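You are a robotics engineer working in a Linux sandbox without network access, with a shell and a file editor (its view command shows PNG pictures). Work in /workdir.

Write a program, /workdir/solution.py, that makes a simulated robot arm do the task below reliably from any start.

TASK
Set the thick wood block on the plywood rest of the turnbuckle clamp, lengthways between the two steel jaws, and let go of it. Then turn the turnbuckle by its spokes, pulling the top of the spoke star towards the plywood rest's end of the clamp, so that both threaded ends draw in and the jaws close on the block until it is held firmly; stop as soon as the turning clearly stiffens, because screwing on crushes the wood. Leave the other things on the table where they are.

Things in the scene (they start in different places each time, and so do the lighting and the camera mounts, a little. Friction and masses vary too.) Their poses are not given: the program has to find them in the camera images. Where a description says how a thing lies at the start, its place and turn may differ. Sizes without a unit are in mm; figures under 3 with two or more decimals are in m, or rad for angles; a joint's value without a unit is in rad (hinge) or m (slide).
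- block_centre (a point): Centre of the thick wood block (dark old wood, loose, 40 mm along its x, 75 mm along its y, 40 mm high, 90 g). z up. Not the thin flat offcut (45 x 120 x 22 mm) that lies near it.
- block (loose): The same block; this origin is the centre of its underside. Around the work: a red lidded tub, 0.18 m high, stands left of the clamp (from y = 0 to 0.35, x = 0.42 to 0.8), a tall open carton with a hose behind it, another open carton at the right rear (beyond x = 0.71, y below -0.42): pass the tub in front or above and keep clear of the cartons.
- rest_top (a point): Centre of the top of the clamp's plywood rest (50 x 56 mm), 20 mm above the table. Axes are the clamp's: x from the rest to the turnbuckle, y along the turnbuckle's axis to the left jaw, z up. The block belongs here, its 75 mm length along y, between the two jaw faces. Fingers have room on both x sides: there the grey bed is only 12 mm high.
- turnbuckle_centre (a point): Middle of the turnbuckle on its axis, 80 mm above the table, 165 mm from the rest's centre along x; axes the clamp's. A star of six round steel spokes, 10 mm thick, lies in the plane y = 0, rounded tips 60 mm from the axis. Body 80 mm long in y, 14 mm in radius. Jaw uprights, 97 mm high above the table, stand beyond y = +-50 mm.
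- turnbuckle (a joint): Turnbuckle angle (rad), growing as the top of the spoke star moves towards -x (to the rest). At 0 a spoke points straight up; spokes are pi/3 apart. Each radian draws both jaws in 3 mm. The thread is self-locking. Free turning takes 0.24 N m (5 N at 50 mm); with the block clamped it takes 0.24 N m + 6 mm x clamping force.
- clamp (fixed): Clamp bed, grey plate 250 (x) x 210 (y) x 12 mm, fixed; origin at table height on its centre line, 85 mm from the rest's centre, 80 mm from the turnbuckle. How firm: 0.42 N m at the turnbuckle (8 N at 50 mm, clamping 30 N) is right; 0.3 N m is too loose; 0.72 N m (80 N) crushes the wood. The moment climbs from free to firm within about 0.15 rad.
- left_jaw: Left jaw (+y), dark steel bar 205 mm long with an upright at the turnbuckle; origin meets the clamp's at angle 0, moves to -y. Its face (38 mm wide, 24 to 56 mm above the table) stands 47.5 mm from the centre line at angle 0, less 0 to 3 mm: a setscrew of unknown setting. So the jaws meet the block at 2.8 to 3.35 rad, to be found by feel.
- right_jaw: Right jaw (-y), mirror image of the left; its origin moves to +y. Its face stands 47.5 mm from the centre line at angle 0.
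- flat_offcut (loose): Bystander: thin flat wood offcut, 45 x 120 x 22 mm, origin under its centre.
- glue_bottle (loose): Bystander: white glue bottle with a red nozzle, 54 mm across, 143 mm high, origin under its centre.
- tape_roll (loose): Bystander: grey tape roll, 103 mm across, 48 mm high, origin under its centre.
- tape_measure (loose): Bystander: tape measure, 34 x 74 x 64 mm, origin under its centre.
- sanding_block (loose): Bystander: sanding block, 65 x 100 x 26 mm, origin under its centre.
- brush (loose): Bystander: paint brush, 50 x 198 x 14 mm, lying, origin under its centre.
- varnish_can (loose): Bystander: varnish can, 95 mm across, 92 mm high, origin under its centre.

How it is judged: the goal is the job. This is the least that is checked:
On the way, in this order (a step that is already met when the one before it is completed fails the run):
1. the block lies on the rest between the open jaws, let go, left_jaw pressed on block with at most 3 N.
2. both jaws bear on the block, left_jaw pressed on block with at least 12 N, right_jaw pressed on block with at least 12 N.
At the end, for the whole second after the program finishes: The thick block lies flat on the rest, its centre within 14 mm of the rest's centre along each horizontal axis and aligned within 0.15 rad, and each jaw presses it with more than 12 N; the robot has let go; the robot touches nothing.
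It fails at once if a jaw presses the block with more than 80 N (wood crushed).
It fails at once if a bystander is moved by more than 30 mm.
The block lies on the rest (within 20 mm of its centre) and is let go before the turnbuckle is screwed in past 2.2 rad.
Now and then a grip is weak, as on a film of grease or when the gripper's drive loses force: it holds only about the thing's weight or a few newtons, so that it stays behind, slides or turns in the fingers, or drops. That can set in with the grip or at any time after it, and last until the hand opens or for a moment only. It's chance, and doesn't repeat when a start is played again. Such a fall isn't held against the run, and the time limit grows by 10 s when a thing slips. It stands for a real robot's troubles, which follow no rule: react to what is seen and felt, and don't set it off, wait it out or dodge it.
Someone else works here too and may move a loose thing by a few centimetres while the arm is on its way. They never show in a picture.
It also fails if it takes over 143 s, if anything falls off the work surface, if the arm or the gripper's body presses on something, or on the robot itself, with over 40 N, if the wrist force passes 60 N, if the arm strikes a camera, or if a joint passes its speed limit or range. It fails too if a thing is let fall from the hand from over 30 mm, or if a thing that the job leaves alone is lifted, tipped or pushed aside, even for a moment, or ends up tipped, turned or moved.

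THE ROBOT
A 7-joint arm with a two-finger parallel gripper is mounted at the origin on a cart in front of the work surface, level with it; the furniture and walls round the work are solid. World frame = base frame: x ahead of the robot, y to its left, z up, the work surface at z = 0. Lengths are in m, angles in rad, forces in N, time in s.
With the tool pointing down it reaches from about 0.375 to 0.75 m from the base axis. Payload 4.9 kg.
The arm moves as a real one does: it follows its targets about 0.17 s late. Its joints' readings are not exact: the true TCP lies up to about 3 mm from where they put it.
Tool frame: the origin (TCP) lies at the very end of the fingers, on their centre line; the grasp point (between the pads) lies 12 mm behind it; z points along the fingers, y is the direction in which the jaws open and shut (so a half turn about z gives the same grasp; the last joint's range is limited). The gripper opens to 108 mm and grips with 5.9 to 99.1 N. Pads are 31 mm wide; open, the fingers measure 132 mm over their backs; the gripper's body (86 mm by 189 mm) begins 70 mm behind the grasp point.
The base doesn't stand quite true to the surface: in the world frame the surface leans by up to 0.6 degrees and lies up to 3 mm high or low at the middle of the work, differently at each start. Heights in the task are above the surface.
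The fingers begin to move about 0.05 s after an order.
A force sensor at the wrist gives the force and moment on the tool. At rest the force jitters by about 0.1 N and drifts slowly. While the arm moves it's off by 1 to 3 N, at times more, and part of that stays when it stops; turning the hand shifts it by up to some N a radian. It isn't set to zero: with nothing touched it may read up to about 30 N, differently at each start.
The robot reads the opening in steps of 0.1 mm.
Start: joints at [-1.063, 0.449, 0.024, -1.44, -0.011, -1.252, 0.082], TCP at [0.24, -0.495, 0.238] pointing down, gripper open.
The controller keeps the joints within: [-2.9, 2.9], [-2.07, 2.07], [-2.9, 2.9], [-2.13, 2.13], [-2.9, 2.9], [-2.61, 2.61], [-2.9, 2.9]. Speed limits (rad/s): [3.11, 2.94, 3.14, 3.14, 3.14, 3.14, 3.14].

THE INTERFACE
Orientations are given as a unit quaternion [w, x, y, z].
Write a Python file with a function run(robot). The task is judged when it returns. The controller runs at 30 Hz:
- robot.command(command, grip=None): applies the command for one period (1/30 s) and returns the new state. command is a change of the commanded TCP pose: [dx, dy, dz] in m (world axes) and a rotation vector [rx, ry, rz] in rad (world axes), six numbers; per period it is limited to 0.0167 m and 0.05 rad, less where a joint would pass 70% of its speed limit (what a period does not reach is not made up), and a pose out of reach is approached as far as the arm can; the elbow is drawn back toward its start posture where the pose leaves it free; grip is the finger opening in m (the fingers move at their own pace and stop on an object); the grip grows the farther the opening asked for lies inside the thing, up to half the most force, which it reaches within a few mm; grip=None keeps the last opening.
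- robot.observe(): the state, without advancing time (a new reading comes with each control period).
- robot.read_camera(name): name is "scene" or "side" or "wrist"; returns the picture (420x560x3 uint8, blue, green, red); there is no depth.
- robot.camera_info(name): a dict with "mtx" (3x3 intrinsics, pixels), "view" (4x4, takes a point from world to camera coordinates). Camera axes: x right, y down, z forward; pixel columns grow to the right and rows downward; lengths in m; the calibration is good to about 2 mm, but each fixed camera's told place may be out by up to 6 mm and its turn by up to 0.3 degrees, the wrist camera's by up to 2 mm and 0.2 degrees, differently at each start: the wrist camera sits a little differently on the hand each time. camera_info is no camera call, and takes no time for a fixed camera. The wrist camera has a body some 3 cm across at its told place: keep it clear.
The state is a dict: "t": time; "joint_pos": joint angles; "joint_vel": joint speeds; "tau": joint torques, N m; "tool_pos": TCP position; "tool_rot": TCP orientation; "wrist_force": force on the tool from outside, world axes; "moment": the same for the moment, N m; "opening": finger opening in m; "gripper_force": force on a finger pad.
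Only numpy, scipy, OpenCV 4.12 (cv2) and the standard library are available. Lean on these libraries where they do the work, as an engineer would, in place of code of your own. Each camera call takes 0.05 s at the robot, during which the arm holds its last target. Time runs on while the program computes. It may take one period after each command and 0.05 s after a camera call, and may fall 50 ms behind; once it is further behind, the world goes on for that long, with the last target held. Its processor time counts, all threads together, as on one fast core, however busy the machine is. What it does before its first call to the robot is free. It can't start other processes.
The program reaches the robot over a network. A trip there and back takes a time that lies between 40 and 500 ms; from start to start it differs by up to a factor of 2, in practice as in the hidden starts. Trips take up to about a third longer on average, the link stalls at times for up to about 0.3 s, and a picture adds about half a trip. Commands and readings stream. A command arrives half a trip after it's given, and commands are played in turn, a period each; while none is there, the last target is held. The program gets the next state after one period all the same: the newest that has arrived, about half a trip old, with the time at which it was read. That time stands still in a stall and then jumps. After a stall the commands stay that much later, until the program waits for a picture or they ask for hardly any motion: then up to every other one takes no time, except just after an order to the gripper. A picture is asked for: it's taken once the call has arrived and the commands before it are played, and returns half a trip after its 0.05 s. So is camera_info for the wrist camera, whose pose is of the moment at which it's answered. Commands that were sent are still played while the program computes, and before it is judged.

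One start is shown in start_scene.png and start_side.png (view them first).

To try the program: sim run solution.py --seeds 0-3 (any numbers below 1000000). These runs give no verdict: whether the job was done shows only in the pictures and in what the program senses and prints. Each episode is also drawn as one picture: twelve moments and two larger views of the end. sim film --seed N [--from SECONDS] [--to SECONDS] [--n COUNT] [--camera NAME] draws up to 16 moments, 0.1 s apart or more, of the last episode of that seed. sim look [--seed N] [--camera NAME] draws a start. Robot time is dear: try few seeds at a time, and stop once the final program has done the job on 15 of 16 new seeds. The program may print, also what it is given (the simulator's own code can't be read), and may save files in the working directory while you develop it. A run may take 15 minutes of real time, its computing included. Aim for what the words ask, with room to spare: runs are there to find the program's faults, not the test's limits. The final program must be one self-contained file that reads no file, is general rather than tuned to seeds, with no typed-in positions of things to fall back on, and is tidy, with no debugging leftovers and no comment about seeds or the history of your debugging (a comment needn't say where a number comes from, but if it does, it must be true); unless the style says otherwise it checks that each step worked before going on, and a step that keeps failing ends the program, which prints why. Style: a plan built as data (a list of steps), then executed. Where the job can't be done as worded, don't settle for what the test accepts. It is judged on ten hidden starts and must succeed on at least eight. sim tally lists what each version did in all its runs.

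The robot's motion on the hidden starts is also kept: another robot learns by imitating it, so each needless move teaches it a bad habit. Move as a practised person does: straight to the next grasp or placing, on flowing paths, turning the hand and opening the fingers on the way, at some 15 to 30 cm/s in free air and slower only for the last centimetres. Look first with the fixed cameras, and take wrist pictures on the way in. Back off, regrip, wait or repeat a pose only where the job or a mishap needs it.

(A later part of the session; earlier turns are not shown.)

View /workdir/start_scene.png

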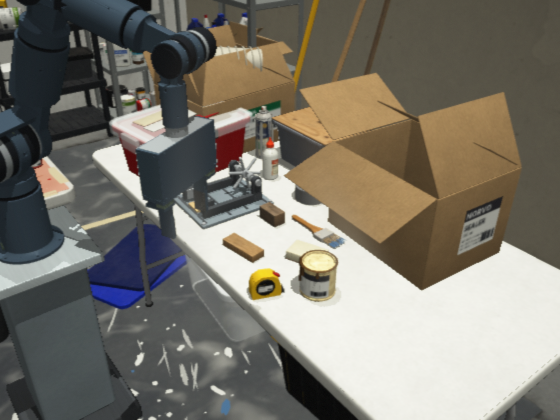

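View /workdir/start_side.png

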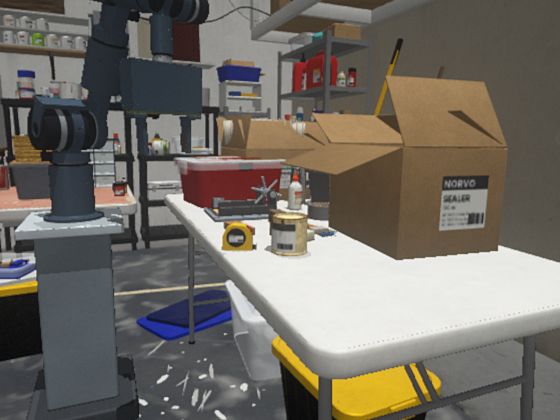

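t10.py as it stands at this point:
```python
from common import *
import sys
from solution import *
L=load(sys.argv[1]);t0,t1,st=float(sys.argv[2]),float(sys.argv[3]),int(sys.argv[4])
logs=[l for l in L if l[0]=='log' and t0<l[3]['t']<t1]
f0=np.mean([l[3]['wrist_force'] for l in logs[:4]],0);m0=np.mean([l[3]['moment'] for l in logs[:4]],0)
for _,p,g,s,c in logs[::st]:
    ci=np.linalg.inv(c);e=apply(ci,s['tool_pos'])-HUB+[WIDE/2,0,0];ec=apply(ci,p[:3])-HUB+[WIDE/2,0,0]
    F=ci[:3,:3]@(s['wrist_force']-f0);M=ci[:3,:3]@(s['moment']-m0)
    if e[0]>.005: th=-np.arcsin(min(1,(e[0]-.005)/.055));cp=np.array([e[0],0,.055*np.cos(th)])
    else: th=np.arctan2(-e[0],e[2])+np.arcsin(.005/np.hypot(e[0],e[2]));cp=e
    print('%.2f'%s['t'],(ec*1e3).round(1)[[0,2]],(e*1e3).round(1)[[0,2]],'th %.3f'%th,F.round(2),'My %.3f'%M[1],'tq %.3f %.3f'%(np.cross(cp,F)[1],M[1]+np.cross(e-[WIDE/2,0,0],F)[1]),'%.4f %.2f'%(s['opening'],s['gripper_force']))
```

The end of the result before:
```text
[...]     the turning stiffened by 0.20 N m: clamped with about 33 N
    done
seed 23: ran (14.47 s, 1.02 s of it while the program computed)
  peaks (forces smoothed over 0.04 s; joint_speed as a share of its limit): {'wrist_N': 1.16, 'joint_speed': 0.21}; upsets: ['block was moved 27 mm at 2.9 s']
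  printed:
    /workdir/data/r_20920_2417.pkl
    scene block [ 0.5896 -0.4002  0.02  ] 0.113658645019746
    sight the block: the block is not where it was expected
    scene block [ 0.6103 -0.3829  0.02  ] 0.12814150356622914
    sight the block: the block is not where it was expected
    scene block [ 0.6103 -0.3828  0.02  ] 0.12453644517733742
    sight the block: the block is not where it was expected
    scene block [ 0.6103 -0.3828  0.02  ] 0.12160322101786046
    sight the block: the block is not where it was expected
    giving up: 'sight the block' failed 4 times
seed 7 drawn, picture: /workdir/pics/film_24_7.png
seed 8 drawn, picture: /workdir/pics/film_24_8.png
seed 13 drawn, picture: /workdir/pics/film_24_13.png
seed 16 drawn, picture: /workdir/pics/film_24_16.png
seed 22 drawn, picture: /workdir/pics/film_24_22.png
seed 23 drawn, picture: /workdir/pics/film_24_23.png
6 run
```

```bash
cd /workdir; python3 t17.py data/r_20871_2379.pkl data/r_20920_2417.pkl data/r_20872_2380.pkl | grep -v cpu; python3 t10.py data/r_20871_2379.pkl 5.5 13 5
```

View /workdir/pics/a.png

```text
data/r_20871_2379.pkl
-- sight_block 4.6333
scene block [ 0.4368 -0.5063  0.02  ] 2.120671540260844
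wrist block [ 0.439  -0.4929  0.0148] 2.053373450027297 [0. 0.]
-- line_up 9.8
clamp [ 0.522  -0.1822 -0.0032] 0.137 0.53 0.90
inhand 0.799 [-0.0018 -0.0085  0.0017] [-0.    -0.    -0.005]
turned 0.876 [-0.0014 -0.0072  0.0042] [ 0.6182  0.0006 -0.0043]
refined      [-0.0009 -0.0074  0.0041] [ 0.6182  0.0012 -0.006 ]
-- line_up 14.8667
clamp [ 0.5234 -0.1815 -0.0013] 0.133 0.99 0.72
inhand 0.995 [ 0.0009 -0.0004  0.0034] [-0.     -0.     -0.0004]
refined      [ 0.0008 -0.0008  0.0034] [-0.     -0.      0.0004]
-- inspect_clamp 19.95
clamp [ 0.5216 -0.1847 -0.0028] 0.135 0.13 0.90
seat 0.72 [-0.0004  0.0008  0.    ] 0.009389795250010045
FAIL the block does not lie square on the rest
-- inspect_clamp 21.2
clamp [ 0.5224 -0.1833 -0.0017] 0.135 0.11 0.93
seat 0.77 [-0.0005  0.0006  0.    ] 0.013911388634583704
angle by jaws 0.11 -> 0.20
data/r_20920_2417.pkl
-- sight_block 4.2417
scene block [ 0.5896 -0.4002  0.02  ] 0.113658645019746
FAIL the block is not where it was expected
-- sight_block 5.2917
scene block [ 0.5896 -0.4002  0.02  ] 0.113658645019746
FAIL the block is not where it was expected
-- sight_block 7.4083
scene block [ 0.6103 -0.3829  0.02  ] 0.12814150356622914
FAIL the block is not where it was expected
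-- sight_block 8.4417
scene block [ 0.6103 -0.3829  0.02  ] 0.12814150356622914
FAIL the block is not where it was expected
-- sight_block 10.0583
scene block [ 0.6103 -0.3828  0.02  ] 0.12453644517733742
FAIL the block is not where it was expected
-- sight_block 11.075
scene block [ 0.6103 -0.3828  0.02  ] 0.12453644517733742
FAIL the block is not where it was expected
-- sight_block 12.6833
scene block [ 0.6103 -0.3828  0.02  ] 0.12160322101786046
FAIL the block is not where it was expected
data/r_20872_2380.pkl
-- sight_block 4.625
scene block [ 0.6229 -0.3582  0.02  ] 1.2423365918962106
wrist block [ 0.6337 -0.3714  0.0157] 1.3024784419991344 [0. 0.]
-- line_up 11.025
clamp [ 0.586  -0.2033 -0.0008] -0.063 0.62 0.96
inhand 0.984 [0.0007 0.0042 0.0003] [ 0.     -0.     -0.0001]
refined      [ 0.0003  0.0038 -0.0013] [ 0.     -0.      0.0009]
-- inspect_clamp 17.6333
clamp [ 0.5868 -0.2033  0.0015] -0.059 0.44 0.88
seat 0.89 [-0.0008 -0.0025  0.    ] -0.0029750474504261324
angle by jaws 0.44 -> 0.34
5.53 [-155.2  -41.5] [-148.4    8.9] th 1.544 [ 0.42 -0.31 -0.84] My -0.009 tq -0.121 -0.176 0.0590 0.00
5.69 [-155.2  -53.1] [-153.4  -12.2] th 1.682 [ 0.05  0.49 -1.04] My 0.014 tq -0.160 -0.201 0.0590 0.00
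5.84 [-155.2  -62.4] [-154.8  -29.5] th 1.791 [ 0.3   0.85 -0.6 ] My 0.012 tq -0.102 -0.123 0.0590 0.00
6.03 [-155.2  -63.1] [-155.   -44.5] th 1.882 [ 0.6  -0.24 -0.13] My -0.009 tq -0.047 -0.063 0.0590 0.00
6.18 [-155.2  -63.1] [-155.   -54.8] th 1.941 [ 0.55  0.88 -0.23] My -0.015 tq -0.066 -0.093 0.0590 0.00
6.37 [-155.2  -63.1] [-155.3  -62.5] th 1.983 [ 0.79  0.84 -0.52] My -0.000 tq -0.129 -0.157 0.0590 0.00
6.53 [-155.2  -63.1] [-155.3  -63.6] th 1.989 [ 0.46  0.2  -0.23] My -0.004 tq -0.065 -0.081 0.0489 0.00
6.70 [-155.2  -63.1] [-155.3  -63.5] th 1.989 [ 0.66  0.33 -1.1 ] My -0.028 tq -0.213 -0.301 0.0399 49.51
6.87 [-155.2  -55.4] [-155.2  -63.2] th 1.988 [ 0.68  0.19 -1.04] My -0.022 tq -0.204 -0.282 0.0399 49.52
7.04 [-155.2  -32.2] [-155.2  -63.1] th 1.987 [ 0.81  0.31 -1.15] My -0.016 tq -0.229 -0.308 0.0399 49.52
7.20 [-155.1   -7.2] [-155.1  -61.9] th 1.981 [ 0.39  0.13 -1.57] My -0.029 tq -0.268 -0.381 0.0399 49.51
7.38 [-154.7   15. ] [-155.8  -48.3] th 1.902 [ 0.01  0.22 -2.96] My -0.010 tq -0.462 -0.632 0.0399 49.52
7.50 [-152.9   22.5] [-155.   -30.5] th 1.797 [0.73 0.98 0.85] My -0.030 tq 0.109 0.125 0.0399 49.52
7.66 [-150.   22.] [-155.    -8.5] th 1.658 [ 0.07  1.39 -1.63] My -0.021 tq -0.254 -0.363 0.0399 49.51
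7.88 [-146.3   21.3] [-154.3   17.2] th 1.492 [ 0.69 -0.22 -0.11] My 0.002 tq -0.004 -0.009 0.0399 49.51
7.99 [-142.5   20.6] [-153.5   21.6] th 1.463 [ 0.76 -0.32 -0.18] My -0.006 tq -0.012 -0.028 0.0399 49.51
8.21 [-138.7   19.8] [-149.6   21.6] th 1.461 [-1.05 -1.7  -0.54] My -0.001 tq -0.104 -0.135 0.0399 49.51
8.37 [-135.    19.1] [-145.8   21.4] th 1.459 [ 0.23  0.84 -1.94] My -0.021 tq -0.277 -0.403 0.0399 49.51
8.53 [-131.2   18.4] [-142.1   20.9] th 1.460 [-1.    0.77 -1.18] My -0.022 tq -0.188 -0.273 0.0399 49.51
8.70 [-127.5   17.7] [-138.2   20.1] th 1.462 [ 1.24 -0.1  -1.35] My -0.001 tq -0.161 -0.235 0.0399 49.51
8.87 [-124.9   17.2] [-134.5   19.4] th 1.464 [ 1.86  0.28 -1.81] My -0.004 tq -0.207 -0.308 0.0399 49.51
9.03 [-124.   17.] [-130.7   18.7] th 1.467 [ 1.81 -0.78 -1.36] My 0.014 tq -0.144 -0.204 0.0399 49.51
9.18 [-124.   17.] [-127.4   18.2] th 1.468 [-0.19 -0.02 -1.28] My 0.009 tq -0.167 -0.228 0.0399 49.51
10.05 [-115.8   20.2] [-115.9   20.2] th 1.441 [ 0.33 -0.43 -0.97] My 0.038 tq -0.106 -0.121 0.0399 49.52
10.18 [-115.6   19.5] [-115.9   20.2] th 1.441 [ 0.16 -0.41 -0.87] My 0.034 tq -0.097 -0.110 0.0399 49.51
10.37 [-115.2   18.2] [-115.8   20.2] th 1.440 [ 0.47 -0.45 -0.92] My 0.047 tq -0.096 -0.099 0.0399 49.52
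10.53 [-114.9   16.9] [-115.3   20.2] th 1.440 [ 0.29 -0.03 -1.07] My 0.035 tq -0.117 -0.140 0.0399 49.51
10.70 [-114.6   15.5] [-115.2   19.2] th 1.448 [ 0.36 -0.22 -0.85] My 0.031 tq -0.091 -0.105 0.0399 49.52
10.88 [-114.2   14.2] [-115.2   17.5] th 1.463 [ 0.29 -0.4  -1.57] My 0.039 tq -0.176 -0.222 0.0399 49.51
11.02 [-113.9   12.9] [-115.    16.4] th 1.472 [ 0.78  0.08 -0.99] My 0.050 tq -0.101 -0.104 0.0400 16.69
11.02 [-113.5   11.6] [-115.    16.4] th 1.472 [ 0.78  0.08 -0.99] My 0.050 tq -0.101 -0.104 0.0400 16.69
11.34 [-113.2   10.3] [-114.3   13.7] th 1.495 [ 0.59 -1.51 -1.18] My 0.013 tq -0.126 -0.177 0.0400 16.68
11.53 [-112.9    9. ] [-114.4   13.7] th 1.495 [ 0.86 -0.62 -1.07] My 0.054 tq -0.111 -0.114 0.0400 16.68
11.70 [-112.5    7.6] [-113.3   12.9] th 1.501 [ 0.25 -0.73 -0.89] My 0.016 tq -0.098 -0.130 0.0400 16.69
11.88 [-112.2    6.3] [-113.6   10.7] th 1.521 [ 0.3  -0.59 -0.78] My 0.032 tq -0.085 -0.095 0.0400 16.68
12.03 [-111.9    2.7] [-113.3    9.6] th 1.530 [ 0.47 -0.85 -1.1 ] My 0.026 tq -0.121 -0.154 0.0400 16.68
12.21 [-111.9   -6.6] [-112.8    8.3] th 1.542 [ 0.43 -0.24 -1.01] My 0.042 tq -0.111 -0.123 0.0400 16.68
12.38 [-111.9  -12.7] [-112.4    6.9] th 1.554 [ 0.89 -1.03 -0.67] My 0.039 tq -0.069 -0.065 0.0400 16.68
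12.54 [-111.9  -18.7] [-112.    5.] th 1.571 [ 0.87 -0.32 -1.08] My 0.018 tq -0.116 -0.156 0.0400 16.68
12.70 [-111.9  -24.7] [-112.2   -1.9] th 1.632 [ 0.66 -0.92 -1.52] My 0.049 tq -0.172 -0.205 0.0400 16.69
12.84 [-111.9  -30.7] [-112.    -7.7] th 1.684 [ 0.56 -0.84 -0.94] My 0.023 tq -0.110 -0.137 0.0400 16.68
12.99 [-111.9  -36.7] [-111.5  -12.9] th 1.730 [ 0.65 -0.71 -1.66] My 0.038 tq -0.193 -0.245 0.0400 16.68
```

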